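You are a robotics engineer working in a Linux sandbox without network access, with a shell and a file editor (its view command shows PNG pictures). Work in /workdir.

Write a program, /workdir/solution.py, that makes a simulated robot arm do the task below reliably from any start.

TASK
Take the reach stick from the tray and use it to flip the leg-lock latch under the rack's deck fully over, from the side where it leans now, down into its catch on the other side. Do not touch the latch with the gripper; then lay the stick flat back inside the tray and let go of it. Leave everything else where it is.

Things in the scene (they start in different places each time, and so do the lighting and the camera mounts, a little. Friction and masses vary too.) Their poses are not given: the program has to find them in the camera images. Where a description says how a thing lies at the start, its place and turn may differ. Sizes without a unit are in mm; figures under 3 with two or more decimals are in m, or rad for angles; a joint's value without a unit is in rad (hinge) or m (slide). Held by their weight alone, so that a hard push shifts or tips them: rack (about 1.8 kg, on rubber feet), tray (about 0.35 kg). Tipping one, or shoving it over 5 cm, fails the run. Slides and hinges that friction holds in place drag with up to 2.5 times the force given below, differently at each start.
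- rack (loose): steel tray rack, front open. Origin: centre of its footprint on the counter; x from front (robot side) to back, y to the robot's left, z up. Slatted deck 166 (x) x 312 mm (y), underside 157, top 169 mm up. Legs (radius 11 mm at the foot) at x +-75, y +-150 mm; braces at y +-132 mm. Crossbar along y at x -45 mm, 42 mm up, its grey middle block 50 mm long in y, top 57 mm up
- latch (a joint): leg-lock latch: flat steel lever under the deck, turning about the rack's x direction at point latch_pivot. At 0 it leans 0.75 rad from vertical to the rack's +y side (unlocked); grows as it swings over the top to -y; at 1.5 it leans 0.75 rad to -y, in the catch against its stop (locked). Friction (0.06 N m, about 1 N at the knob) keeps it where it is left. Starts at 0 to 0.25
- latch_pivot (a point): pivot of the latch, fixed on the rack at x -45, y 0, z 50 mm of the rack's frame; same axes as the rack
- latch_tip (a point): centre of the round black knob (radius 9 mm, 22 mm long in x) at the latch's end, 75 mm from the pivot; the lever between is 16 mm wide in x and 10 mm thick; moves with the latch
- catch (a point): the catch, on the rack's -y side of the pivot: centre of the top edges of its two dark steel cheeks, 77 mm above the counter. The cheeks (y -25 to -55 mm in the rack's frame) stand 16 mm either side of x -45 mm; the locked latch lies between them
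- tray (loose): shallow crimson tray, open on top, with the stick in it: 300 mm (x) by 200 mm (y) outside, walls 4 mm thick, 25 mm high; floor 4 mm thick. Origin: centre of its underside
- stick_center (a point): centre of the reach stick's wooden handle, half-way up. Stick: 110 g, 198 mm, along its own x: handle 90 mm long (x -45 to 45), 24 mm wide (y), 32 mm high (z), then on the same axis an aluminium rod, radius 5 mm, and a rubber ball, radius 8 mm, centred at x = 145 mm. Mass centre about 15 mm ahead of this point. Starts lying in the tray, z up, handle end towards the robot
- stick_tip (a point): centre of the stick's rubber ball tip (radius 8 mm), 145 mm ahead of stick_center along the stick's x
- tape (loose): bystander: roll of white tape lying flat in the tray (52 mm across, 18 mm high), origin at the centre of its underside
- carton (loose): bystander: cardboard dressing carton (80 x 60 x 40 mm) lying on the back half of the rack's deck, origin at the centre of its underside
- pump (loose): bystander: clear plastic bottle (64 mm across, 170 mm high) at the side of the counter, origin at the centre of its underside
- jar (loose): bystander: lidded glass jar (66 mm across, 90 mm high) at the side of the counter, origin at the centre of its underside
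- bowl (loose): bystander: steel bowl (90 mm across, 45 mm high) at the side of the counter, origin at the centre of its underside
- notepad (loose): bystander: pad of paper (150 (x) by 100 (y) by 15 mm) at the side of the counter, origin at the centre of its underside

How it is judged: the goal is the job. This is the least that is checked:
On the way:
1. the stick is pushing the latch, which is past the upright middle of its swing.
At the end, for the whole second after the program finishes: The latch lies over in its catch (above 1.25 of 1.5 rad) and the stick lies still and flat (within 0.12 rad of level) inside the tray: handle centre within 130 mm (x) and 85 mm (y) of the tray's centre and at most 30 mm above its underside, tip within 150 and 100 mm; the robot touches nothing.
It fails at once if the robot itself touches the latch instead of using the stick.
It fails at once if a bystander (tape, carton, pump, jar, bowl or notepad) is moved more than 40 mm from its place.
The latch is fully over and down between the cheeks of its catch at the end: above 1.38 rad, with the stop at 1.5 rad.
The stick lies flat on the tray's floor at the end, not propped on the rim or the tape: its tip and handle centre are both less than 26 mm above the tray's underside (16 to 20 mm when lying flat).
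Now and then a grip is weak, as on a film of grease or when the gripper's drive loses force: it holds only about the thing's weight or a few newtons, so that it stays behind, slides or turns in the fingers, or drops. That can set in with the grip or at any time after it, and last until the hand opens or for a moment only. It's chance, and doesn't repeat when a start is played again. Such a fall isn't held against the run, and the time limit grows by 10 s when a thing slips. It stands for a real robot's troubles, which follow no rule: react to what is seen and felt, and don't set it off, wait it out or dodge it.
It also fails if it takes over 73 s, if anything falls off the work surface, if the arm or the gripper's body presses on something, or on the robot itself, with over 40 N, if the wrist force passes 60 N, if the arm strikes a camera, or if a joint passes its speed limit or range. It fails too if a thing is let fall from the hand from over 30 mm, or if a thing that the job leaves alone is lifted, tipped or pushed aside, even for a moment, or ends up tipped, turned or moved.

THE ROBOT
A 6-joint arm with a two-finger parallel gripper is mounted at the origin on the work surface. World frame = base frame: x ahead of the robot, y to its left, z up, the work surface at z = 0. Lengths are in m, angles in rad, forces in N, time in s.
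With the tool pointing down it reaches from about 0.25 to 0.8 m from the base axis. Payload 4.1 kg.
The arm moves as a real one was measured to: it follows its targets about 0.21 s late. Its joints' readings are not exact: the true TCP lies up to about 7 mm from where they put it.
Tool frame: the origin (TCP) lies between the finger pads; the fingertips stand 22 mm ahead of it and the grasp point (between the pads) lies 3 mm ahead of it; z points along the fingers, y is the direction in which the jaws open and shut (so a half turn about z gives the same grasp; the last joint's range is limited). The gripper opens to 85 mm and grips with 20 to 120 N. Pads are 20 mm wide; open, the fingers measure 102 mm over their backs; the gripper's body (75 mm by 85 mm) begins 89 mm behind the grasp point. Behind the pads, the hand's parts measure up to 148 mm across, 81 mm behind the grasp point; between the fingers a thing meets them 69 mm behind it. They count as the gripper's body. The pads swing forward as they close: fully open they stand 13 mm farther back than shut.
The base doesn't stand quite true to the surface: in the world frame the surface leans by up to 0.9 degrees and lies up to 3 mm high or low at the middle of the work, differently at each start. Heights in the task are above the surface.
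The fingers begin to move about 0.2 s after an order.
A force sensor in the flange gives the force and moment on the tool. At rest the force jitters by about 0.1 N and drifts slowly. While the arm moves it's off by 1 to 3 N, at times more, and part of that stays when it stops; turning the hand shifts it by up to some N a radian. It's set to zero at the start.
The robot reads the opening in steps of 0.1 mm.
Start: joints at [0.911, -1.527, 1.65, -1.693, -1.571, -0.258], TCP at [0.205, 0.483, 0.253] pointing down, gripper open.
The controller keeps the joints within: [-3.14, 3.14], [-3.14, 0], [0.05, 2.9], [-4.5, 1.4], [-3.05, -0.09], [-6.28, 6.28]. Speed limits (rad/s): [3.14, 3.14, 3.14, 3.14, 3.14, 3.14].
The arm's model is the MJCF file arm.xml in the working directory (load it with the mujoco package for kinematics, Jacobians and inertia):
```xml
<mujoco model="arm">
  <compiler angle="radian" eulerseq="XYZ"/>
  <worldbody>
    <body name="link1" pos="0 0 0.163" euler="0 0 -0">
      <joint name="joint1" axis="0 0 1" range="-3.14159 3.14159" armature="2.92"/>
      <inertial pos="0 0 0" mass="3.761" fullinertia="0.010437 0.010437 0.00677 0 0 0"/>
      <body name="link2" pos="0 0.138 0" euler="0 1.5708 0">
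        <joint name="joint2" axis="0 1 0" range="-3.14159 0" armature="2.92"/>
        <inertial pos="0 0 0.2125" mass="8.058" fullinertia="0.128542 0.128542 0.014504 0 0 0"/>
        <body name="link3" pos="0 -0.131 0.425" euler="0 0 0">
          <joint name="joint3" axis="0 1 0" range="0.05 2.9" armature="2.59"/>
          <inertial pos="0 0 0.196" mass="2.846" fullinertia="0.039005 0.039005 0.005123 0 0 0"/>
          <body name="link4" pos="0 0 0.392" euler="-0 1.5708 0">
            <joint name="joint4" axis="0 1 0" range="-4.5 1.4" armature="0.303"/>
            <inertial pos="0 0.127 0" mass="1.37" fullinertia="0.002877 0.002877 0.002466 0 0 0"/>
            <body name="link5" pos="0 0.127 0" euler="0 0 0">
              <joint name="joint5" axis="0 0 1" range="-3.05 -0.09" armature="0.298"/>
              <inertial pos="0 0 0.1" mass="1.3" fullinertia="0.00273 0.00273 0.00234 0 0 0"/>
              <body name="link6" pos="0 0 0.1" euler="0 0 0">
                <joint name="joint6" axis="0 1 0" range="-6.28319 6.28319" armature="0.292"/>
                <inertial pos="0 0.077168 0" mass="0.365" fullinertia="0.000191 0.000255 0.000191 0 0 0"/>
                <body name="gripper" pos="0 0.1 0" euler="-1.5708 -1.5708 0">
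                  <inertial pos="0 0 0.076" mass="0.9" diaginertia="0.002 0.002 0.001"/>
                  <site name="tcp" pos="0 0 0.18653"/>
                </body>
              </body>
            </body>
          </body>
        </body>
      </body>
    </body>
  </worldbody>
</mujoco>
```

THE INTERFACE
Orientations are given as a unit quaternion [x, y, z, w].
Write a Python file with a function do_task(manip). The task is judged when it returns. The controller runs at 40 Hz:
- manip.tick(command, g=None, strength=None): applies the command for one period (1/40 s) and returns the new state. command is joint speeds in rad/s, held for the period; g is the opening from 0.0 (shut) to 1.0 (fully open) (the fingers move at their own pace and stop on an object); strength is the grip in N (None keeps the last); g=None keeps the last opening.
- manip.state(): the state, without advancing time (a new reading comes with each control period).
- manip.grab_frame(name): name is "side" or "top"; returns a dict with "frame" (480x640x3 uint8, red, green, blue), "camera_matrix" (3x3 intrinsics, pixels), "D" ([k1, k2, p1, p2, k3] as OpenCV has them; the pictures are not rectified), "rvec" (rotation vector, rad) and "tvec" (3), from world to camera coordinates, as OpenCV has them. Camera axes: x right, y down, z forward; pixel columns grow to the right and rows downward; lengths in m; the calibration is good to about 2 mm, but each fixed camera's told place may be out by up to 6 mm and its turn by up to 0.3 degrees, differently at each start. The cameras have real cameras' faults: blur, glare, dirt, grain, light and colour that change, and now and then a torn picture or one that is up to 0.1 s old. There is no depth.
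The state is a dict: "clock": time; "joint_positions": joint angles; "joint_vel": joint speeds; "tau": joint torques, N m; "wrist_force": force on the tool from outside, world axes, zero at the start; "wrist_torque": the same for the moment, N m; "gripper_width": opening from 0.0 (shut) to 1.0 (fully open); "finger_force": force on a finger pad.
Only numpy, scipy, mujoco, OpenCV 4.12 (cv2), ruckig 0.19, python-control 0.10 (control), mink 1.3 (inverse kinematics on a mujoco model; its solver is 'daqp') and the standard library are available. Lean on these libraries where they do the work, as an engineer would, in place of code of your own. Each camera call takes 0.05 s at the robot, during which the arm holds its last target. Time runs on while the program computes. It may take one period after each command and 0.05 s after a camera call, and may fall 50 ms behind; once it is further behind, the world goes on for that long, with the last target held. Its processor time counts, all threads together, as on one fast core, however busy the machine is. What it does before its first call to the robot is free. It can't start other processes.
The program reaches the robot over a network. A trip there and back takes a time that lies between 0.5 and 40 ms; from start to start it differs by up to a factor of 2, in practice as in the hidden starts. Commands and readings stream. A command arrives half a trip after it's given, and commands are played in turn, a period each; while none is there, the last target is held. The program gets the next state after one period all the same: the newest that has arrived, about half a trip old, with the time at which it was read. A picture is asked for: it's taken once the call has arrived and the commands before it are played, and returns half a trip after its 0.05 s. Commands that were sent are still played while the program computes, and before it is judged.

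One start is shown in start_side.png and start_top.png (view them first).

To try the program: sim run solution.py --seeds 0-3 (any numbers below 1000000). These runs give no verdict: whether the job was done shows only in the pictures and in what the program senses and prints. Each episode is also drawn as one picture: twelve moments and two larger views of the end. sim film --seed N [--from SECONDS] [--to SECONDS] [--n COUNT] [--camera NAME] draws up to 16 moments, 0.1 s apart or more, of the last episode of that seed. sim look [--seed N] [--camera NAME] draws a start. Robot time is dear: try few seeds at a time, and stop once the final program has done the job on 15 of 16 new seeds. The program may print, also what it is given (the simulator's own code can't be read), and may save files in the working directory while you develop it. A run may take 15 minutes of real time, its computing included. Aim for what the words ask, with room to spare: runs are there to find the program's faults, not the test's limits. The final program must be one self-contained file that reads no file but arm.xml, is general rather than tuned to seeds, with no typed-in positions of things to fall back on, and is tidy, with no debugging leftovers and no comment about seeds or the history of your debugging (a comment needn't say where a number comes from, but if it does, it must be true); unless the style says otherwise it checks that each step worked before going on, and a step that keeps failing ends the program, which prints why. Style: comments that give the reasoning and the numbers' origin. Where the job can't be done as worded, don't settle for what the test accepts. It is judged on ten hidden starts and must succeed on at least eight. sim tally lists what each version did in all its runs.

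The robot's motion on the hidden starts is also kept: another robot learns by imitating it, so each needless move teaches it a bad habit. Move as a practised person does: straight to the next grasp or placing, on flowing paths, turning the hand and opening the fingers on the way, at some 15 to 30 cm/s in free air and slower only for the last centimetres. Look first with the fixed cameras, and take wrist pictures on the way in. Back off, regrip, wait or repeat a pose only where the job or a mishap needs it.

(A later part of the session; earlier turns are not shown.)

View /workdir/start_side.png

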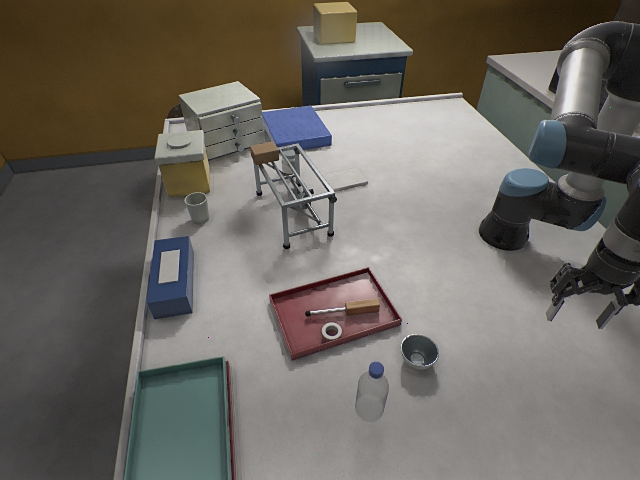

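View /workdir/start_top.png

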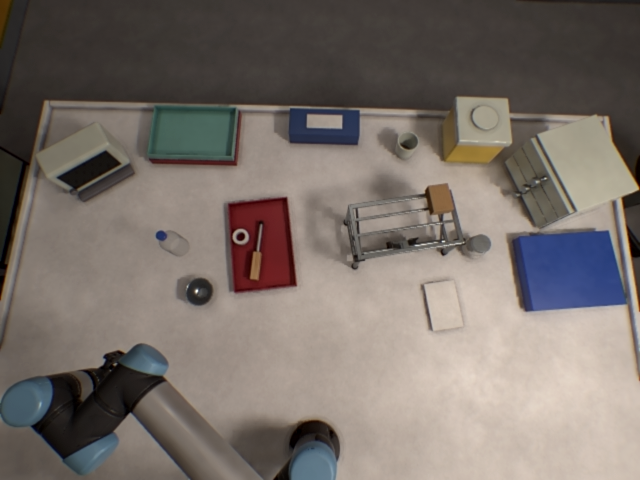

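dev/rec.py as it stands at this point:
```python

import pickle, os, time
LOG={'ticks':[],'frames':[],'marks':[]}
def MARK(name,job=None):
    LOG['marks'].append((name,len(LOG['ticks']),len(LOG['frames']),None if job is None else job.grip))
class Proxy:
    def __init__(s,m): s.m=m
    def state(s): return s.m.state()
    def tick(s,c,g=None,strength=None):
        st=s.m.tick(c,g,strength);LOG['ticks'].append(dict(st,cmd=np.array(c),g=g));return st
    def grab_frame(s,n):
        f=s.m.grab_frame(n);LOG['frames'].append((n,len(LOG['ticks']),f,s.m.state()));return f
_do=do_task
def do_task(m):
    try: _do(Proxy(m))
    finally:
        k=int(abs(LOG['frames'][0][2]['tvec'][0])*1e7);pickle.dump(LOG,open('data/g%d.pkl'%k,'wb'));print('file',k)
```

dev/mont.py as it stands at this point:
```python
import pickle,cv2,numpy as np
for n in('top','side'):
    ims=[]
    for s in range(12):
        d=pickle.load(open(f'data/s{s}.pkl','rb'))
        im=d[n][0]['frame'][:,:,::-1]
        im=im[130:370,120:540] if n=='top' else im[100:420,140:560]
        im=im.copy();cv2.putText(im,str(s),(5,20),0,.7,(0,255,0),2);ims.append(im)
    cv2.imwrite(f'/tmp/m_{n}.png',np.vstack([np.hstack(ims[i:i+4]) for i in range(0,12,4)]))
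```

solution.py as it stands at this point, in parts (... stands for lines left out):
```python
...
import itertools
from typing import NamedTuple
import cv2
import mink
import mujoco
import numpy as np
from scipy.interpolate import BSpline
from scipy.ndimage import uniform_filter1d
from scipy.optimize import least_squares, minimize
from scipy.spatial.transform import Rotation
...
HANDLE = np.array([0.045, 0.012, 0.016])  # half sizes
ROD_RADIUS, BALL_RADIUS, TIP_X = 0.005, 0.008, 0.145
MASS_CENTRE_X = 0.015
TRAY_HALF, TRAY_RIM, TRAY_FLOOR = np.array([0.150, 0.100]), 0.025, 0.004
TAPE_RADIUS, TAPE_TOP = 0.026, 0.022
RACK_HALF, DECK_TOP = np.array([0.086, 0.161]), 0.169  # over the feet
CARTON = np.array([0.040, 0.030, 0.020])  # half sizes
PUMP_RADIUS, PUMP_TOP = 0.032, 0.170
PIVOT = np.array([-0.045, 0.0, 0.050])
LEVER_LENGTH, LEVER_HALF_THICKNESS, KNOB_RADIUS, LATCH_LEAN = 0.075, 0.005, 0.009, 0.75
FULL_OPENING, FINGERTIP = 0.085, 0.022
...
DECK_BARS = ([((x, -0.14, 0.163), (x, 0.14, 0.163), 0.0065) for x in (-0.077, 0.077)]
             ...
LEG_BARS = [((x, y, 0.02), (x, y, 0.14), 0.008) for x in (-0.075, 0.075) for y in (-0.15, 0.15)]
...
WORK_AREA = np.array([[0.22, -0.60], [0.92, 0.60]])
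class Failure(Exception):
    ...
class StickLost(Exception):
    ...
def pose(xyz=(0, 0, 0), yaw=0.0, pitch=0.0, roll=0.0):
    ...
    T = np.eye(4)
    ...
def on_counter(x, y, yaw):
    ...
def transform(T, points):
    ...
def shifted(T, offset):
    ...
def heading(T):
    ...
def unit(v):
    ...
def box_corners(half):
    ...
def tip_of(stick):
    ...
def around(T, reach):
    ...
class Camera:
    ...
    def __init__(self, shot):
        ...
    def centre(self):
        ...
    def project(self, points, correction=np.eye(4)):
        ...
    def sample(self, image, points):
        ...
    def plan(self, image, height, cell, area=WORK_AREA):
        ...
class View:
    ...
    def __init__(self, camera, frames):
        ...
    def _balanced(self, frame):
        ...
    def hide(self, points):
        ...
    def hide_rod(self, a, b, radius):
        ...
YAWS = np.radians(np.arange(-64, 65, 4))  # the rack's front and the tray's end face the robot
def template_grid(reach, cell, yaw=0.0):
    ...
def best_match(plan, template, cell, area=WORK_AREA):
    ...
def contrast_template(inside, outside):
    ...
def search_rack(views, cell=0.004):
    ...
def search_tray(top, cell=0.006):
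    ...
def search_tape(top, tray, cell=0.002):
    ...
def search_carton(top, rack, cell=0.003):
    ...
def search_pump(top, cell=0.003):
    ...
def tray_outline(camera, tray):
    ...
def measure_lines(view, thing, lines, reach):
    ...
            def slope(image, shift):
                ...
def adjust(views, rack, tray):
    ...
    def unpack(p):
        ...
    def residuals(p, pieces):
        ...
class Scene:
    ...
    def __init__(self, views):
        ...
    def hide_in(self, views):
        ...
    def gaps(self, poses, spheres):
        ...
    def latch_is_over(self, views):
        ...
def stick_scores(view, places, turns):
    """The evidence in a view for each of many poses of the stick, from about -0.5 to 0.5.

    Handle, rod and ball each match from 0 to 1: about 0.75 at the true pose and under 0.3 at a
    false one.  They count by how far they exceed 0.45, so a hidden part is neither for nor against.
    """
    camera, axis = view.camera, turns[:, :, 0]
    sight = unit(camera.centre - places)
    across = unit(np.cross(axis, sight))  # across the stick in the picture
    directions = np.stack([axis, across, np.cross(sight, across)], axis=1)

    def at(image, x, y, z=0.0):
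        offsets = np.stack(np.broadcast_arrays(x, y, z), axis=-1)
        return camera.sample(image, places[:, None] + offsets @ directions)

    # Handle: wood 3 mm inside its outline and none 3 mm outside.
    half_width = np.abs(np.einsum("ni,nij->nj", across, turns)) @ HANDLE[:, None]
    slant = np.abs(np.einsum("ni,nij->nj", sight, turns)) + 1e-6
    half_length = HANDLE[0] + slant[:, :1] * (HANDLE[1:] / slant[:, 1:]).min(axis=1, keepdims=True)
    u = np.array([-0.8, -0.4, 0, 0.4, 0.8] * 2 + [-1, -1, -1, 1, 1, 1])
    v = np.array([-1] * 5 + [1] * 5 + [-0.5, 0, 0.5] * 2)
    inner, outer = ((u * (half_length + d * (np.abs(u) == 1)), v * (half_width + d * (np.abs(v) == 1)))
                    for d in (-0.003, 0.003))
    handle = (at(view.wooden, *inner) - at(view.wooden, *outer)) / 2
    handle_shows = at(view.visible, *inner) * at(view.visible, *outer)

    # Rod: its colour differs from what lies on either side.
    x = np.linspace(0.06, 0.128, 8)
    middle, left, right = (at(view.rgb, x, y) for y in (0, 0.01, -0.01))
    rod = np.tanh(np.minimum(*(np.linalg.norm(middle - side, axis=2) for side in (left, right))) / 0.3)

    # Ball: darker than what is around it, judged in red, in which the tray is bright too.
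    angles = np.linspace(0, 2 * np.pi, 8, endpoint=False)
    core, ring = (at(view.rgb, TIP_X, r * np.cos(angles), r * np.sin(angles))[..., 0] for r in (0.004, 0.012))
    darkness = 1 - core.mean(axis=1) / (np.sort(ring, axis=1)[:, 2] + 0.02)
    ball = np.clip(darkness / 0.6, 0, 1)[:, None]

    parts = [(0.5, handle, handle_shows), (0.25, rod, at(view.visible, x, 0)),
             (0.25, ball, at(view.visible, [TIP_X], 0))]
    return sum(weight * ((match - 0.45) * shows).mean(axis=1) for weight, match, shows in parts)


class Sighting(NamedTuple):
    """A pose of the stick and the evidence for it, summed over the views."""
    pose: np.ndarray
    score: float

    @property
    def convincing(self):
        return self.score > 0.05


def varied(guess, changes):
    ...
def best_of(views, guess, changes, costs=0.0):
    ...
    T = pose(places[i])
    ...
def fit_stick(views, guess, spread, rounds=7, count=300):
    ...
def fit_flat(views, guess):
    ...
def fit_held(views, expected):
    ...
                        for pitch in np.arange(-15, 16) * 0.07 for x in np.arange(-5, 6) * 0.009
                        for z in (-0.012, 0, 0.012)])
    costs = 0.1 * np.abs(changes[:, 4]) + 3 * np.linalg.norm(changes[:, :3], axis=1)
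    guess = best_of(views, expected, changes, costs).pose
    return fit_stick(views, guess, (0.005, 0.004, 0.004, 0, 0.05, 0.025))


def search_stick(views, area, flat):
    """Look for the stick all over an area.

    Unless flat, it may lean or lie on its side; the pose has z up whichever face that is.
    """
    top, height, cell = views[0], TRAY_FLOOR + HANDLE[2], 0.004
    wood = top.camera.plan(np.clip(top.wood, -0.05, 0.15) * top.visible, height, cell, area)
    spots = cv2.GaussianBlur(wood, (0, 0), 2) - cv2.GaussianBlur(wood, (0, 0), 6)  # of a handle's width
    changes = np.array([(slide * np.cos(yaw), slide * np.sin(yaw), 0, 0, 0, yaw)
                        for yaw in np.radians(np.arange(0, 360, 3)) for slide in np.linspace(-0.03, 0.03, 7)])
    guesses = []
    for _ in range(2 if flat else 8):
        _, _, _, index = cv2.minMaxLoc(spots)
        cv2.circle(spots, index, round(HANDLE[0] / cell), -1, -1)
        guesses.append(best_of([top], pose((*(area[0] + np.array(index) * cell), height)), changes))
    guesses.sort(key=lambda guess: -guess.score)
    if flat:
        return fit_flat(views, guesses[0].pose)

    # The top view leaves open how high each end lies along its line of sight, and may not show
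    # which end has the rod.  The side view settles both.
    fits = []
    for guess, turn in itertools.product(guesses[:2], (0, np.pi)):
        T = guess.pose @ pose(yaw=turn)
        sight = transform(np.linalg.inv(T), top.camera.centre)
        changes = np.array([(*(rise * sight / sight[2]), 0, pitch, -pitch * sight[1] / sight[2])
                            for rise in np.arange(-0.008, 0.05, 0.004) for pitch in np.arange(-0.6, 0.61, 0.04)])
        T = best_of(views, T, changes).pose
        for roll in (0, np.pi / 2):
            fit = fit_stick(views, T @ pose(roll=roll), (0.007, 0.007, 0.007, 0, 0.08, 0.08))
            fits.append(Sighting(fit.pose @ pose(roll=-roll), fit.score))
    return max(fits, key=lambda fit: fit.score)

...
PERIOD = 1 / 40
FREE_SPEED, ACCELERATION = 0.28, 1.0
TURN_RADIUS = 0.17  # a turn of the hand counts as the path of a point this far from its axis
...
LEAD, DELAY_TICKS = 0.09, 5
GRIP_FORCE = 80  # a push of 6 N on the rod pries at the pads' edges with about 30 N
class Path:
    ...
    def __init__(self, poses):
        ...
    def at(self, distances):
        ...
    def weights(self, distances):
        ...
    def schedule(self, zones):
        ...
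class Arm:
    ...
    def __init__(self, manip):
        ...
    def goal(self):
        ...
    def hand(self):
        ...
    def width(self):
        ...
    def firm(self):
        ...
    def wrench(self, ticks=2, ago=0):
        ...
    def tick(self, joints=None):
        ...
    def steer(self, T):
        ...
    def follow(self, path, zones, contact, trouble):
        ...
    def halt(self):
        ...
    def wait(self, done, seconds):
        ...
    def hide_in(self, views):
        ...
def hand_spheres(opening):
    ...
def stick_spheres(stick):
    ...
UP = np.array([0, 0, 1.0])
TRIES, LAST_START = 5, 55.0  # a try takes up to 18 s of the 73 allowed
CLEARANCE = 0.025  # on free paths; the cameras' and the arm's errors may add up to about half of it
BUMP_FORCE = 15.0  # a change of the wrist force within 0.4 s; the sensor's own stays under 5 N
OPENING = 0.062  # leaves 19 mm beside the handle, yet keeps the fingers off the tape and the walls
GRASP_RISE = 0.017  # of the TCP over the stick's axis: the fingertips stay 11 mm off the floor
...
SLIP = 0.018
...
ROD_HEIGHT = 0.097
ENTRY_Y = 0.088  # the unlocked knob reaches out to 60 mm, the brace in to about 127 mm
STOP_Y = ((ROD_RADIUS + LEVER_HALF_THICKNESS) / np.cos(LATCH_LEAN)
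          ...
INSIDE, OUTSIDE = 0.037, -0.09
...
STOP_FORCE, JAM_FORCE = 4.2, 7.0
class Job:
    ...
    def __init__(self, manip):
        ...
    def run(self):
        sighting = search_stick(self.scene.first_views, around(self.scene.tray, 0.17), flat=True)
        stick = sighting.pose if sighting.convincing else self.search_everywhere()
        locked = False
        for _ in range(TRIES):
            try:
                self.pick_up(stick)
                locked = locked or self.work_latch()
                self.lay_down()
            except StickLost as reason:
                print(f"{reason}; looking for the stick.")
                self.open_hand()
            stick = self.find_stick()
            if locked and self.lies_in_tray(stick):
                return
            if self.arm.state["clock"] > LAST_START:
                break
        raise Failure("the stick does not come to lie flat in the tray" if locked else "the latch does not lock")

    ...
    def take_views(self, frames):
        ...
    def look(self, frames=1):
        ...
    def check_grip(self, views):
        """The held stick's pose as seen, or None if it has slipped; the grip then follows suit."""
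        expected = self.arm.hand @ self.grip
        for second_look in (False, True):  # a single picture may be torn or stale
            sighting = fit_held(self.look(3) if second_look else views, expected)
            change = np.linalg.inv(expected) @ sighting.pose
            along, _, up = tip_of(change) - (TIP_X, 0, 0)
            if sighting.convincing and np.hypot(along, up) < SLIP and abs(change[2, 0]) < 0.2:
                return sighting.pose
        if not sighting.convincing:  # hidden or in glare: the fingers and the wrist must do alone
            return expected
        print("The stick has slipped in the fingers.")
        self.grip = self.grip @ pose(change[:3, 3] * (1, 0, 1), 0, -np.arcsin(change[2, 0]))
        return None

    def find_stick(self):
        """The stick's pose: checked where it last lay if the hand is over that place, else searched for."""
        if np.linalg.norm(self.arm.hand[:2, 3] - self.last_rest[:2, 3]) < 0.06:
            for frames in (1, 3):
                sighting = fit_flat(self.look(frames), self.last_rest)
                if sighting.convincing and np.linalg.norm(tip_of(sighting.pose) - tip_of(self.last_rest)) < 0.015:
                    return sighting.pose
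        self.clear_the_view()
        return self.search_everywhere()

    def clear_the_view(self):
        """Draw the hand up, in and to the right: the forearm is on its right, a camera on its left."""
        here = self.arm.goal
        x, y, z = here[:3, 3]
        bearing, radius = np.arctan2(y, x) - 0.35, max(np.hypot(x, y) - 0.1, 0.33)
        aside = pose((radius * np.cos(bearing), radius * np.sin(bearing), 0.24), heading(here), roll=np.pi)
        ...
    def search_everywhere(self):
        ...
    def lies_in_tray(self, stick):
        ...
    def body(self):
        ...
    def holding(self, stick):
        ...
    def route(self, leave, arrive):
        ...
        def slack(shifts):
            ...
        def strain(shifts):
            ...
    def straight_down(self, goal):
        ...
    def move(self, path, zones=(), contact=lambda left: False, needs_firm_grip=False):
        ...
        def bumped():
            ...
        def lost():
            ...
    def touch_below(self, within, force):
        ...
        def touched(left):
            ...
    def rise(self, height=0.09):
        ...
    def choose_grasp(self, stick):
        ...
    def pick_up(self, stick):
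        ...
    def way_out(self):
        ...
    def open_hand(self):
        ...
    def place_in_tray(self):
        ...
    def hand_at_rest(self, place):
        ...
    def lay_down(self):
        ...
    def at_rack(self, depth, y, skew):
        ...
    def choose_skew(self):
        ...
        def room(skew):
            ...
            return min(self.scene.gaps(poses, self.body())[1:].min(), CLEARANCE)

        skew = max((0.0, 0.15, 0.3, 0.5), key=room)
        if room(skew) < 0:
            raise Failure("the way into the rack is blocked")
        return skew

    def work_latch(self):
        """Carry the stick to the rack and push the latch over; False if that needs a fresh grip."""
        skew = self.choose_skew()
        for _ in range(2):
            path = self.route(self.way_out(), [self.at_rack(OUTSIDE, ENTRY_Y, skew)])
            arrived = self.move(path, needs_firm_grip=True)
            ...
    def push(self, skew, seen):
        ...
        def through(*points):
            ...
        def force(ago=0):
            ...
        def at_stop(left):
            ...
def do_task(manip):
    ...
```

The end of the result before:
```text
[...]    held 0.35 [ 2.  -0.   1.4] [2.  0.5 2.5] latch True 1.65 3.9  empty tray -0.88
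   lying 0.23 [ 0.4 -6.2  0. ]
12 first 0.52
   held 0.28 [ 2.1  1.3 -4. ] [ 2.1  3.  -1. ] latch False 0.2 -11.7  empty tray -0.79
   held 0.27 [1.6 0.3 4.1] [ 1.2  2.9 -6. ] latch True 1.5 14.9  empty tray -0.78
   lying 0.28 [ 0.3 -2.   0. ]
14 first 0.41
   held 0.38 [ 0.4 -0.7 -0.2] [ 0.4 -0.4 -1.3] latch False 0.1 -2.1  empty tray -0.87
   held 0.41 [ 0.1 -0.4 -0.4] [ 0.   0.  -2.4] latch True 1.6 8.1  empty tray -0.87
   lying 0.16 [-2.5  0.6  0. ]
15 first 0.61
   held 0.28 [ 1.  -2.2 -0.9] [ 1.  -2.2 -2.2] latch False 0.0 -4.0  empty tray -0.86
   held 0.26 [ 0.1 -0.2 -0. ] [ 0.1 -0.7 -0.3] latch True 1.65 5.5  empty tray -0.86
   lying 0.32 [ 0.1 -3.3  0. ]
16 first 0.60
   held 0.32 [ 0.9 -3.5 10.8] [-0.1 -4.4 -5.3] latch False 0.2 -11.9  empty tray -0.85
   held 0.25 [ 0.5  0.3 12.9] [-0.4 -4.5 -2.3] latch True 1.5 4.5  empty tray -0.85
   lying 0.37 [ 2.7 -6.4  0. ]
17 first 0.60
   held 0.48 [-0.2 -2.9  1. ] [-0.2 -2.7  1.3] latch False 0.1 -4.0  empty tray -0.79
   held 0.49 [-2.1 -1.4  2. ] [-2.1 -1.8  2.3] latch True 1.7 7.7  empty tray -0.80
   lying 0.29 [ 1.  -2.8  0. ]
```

```bash
cd /workdir; python - <<'E'
s=open('solution.py').read()
s=s.replace('''    @property
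    def convincing(self):
        return self.score > 0.05
''','''    @property
    def plausible(self):
        """Enough to confirm a pose that is expected; an empty place scores under -0.5."""
        return self.score > -0.1

    @property
    def convincing(self):
        """Enough to believe an unexpected pose; a wholly hidden one scores 0."""
        return self.score > 0.05
''')
s=s.replace("if sighting.convincing and np.hypot(along","if sighting.plausible and np.hypot(along").replace("if sighting.convincing and np.linalg.norm(tip_of(sighting","if sighting.plausible and np.linalg.norm(tip_of(sighting")
open('solution.py','w').write(s)
E
cat > dev/rec.py <<'E'

import pickle
LOG={'ticks':[],'frames':[],'marks':[]}
INJ={'plan':None,'open':0,'t0':None}
def _mark(name):
    f=getattr(Job,name)
    def g(self,*a,**k):
        LOG['marks'].append((name,len(LOG['ticks']),len(LOG['frames']),self.grip))
        p=INJ['plan']
        if p and p[0]==name and INJ['t0'] is None: INJ['t0']=len(LOG['ticks'])+int(p[1]*40)
        r=f(self,*a,**k)
        if name in('push','work_latch'):print('  ',name,r,'t=%.1f'%self.arm.state['clock'])
        if name=='lay_down':print('   laid t=%.1f'%self.arm.state['clock'])
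        return r
    setattr(Job,name,g)
for n in('pick_up','work_latch','push','lay_down','look','clear_the_view'):_mark(n)
def _show(name):
    f=globals()[name]
    def g(views,x,*a,**k):
        r=f(views,x,*a,**k)
        if name=='search_stick':print('   search %.2f'%r.score,r.pose[:3,3].round(3),Rotation.from_matrix(r.pose[:3,:3]).as_euler('ZYX').round(2))
        else:
            c=np.linalg.inv(x)@r.pose;print('  ',name,'%.2f'%r.score,(c[:3,3]*1e3).round(),((tip_of(c)-(TIP_X,0,0))*1e3).round())
        return r
    globals()[name]=g
for n in('search_stick','fit_held','fit_flat'):_show(n)
_pick=Job.pick_up
def pick(self,stick):
    p=INJ['plan']
    if p and p[0]=='tilt':
        INJ['plan']=None;P=pose((MASS_CENTRE_X+p[2],0,.003));stick=stick@P@pose(pitch=p[1])@pose((-MASS_CENTRE_X,0,0))
        _pick(self,stick);return
    _pick(self,stick)
Job.pick_up=pick
class Proxy:
    def __init__(s,m): s.m=m
    def state(s): return s.m.state()
    def tick(s,c,g=None,strength=None):
        if INJ['t0'] is not None and 0<=len(LOG['ticks'])-INJ['t0']<INJ['plan'][2]*40: g=max(g,.36)
        st=s.m.tick(c,g,strength);LOG['ticks'].append(dict(st,cmd=np.array(c),g=g));return st
    def grab_frame(s,n):
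        f=s.m.grab_frame(n)
        if not LOG['frames']: INJ['key']=int(abs(f['tvec'][0])*1e7);INJ['plan']=PLANS.get(INJ['key']);print('plan',INJ['plan'])
        LOG['frames'].append((n,len(LOG['ticks']),f,s.m.state()));return f
_do=do_task
def do_task(m):
    try: _do(Proxy(m))
    finally: pickle.dump(LOG,open('data/g%d.pkl'%INJ['key'],'wb'));print('file',INJ['key'])
E
cat > dev/go.py <<'E'
import sys,pickle,subprocess,re,os
plans=eval(sys.argv[1]);P={}
for s,p in plans.items():
    if p:P[int(abs(pickle.load(open(f'data/s{s}.pkl','rb'))['top'][0]['tvec'][0])*1e7)]=p
open('dev/run.py','w').write(open('solution.py').read()+f'\nPLANS={P}\n'+open('dev/rec.py').read())
t=subprocess.run(['sim','run','dev/run.py','--seeds',','.join(map(str,plans))],capture_output=True,text=True).stdout
print('\n'.join(l for l in t.splitlines() if 'file ' not in l and 'printed' not in l))
for s,k in re.findall(r'seed (\d+): .*?file (\d+)',t,re.S): os.rename(f'data/g{k}.pkl',f'data/f{s}.pkl')
E
python dev/go.py "{6:('work_latch',0.0,.4),8:('work_latch',1.1,.3),9:('push',1.0,.3),10:('tilt',.3,0)}"
```

```text
seed 6: ran (19.35 s, 0.68 s of it while the program computed)
  peaks (forces smoothed over 0.04 s; joint_speed as a share of its limit): {'wrist_N': 15.95, 'joint_speed': 0.23}
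    plan ('work_latch', 0.0, 0.4)
       fit_flat 0.70 [ 1. -2.  0.] [ 1. -0.  0.]
       search 0.70 [0.557 0.098 0.02 ] [-0.09  0.    0.  ]
       fit_held 0.44 [ -2.   2. -12.] [ -2.   0. -21.]
       fit_held 0.46 [ -2.   0. -12.] [ -2.  -2. -21.]
    The stick has slipped in the fingers.
    Laying the stick down to take it afresh.
       work_latch False t=5.0
       laid t=6.9
       fit_flat 0.31 [-2. -3.  0.] [-2. -1.  0.]
       fit_held 0.46 [-1. -1. -0.] [-1. -1. -2.]
       push True t=13.7
       fit_held 0.51 [ 0. -0.  1.] [ 0. -0. -2.]
       work_latch True t=13.7
       laid t=17.9
       fit_flat 0.46 [ 1. -4.  0.] [ 1. -3.  0.]
    Done: the latch is in its catch and the stick lies in the tray.
seed 8: ran (22.25 s, 1.07 s of it while the program computed)
  peaks (forces smoothed over 0.04 s; joint_speed as a share of its limit): {'wrist_N': 17.73, 'joint_speed': 0.47}
    plan ('work_latch', 1.1, 0.3)
       fit_flat 0.62 [ 1. -3.  0.] [ 1. -1.  0.]
       search 0.62 [0.632 0.121 0.02 ] [-0.19  0.    0.  ]
       fit_held -0.09 [-17.  -2.   2.] [-89.  -2. 127.]
       fit_held -0.09 [-17.  -2.   1.] [-89.  -2. 127.]
    Laying the stick down to take it afresh.
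       work_latch False t=6.3
    The fingers are empty; looking for the stick.
       search 0.34 [ 0.373 -0.093  0.016] [-0.55  0.    0.  ]
       fit_held 0.36 [-2. -3.  0.] [-2. -5. -4.]
       push True t=16.5
       fit_held 0.43 [-3. -3. -1.] [-3. -4. -2.]
       work_latch True t=16.5
       laid t=20.8
       fit_flat 0.32 [-1. -8.  0.] [ -1. -12.   0.]
    Done: the latch is in its catch and the stick lies in the tray.
seed 9: ran (26.12 s, 0.98 s of it while the program computed)
  peaks (forces smoothed over 0.04 s; joint_speed as a share of its limit): {'wrist_N': 11.36, 'joint_speed': 0.45}
    plan ('push', 1.0, 0.3)
       fit_flat 0.52 [-2. -2.  0.] [-2. -5.  0.]
       search 0.52 [ 0.581 -0.185  0.02 ] [0.5 0.  0. ]
       fit_held 0.42 [-1.  1.  1.] [-1.  1. -1.]
    The fingers are empty; looking for the stick.
       search 0.23 [0.521 0.248 0.028] [ 0.62 -0.21  0.  ]
       fit_held 0.47 [-0.  2.  2.] [-0.  1.  0.]
       push True t=20.5
       fit_held 0.29 [ 1. -1. -3.] [ 1.  0. -3.]
       work_latch True t=20.5
       laid t=24.7
       fit_flat 0.37 [3. 0. 0.] [3. 2. 0.]
    Done: the latch is in its catch and the stick lies in the tray.
seed 10: ran (23.35 s, 0.71 s of it while the program computed)
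  peaks (forces smoothed over 0.04 s; joint_speed as a share of its limit): {'wrist_N': 18.71, 'joint_speed': 0.31}
    plan ('tilt', 0.3, 0)
       fit_flat 0.65 [-0. -2.  0.] [-0. -2.  0.]
       search 0.65 [0.59  0.074 0.02 ] [0.05 0.   0.  ]
       fit_held 0.47 [-3.  2. -3.] [-9.  0. 38.]
       fit_held 0.46 [-4.  2. -2.] [-9.  0. 38.]
    The stick has slipped in the fingers.
    Laying the stick down to take it afresh.
       work_latch False t=6.5
       laid t=10.4
       fit_flat 0.36 [ 4. -1.  0.] [4. 1. 0.]
       fit_held 0.44 [-2. -0.  2.] [-2. -0.  1.]
       push True t=17.9
       fit_held 0.37 [-3. -0. -2.] [-3. -0. -5.]
       work_latch True t=17.9
       laid t=21.9
       fit_flat 0.28 [-0. -1.  0.] [-0.  2.  0.]
    Done: the latch is in its catch and the stick lies in the tray.
seed 6 drawn, picture: /workdir/pics/film_33_6.png
seed 8 drawn, picture: /workdir/pics/film_33_8.png
seed 9 drawn, picture: /workdir/pics/film_33_9.png
seed 10 drawn, picture: /workdir/pics/film_33_10.png
4 run
```

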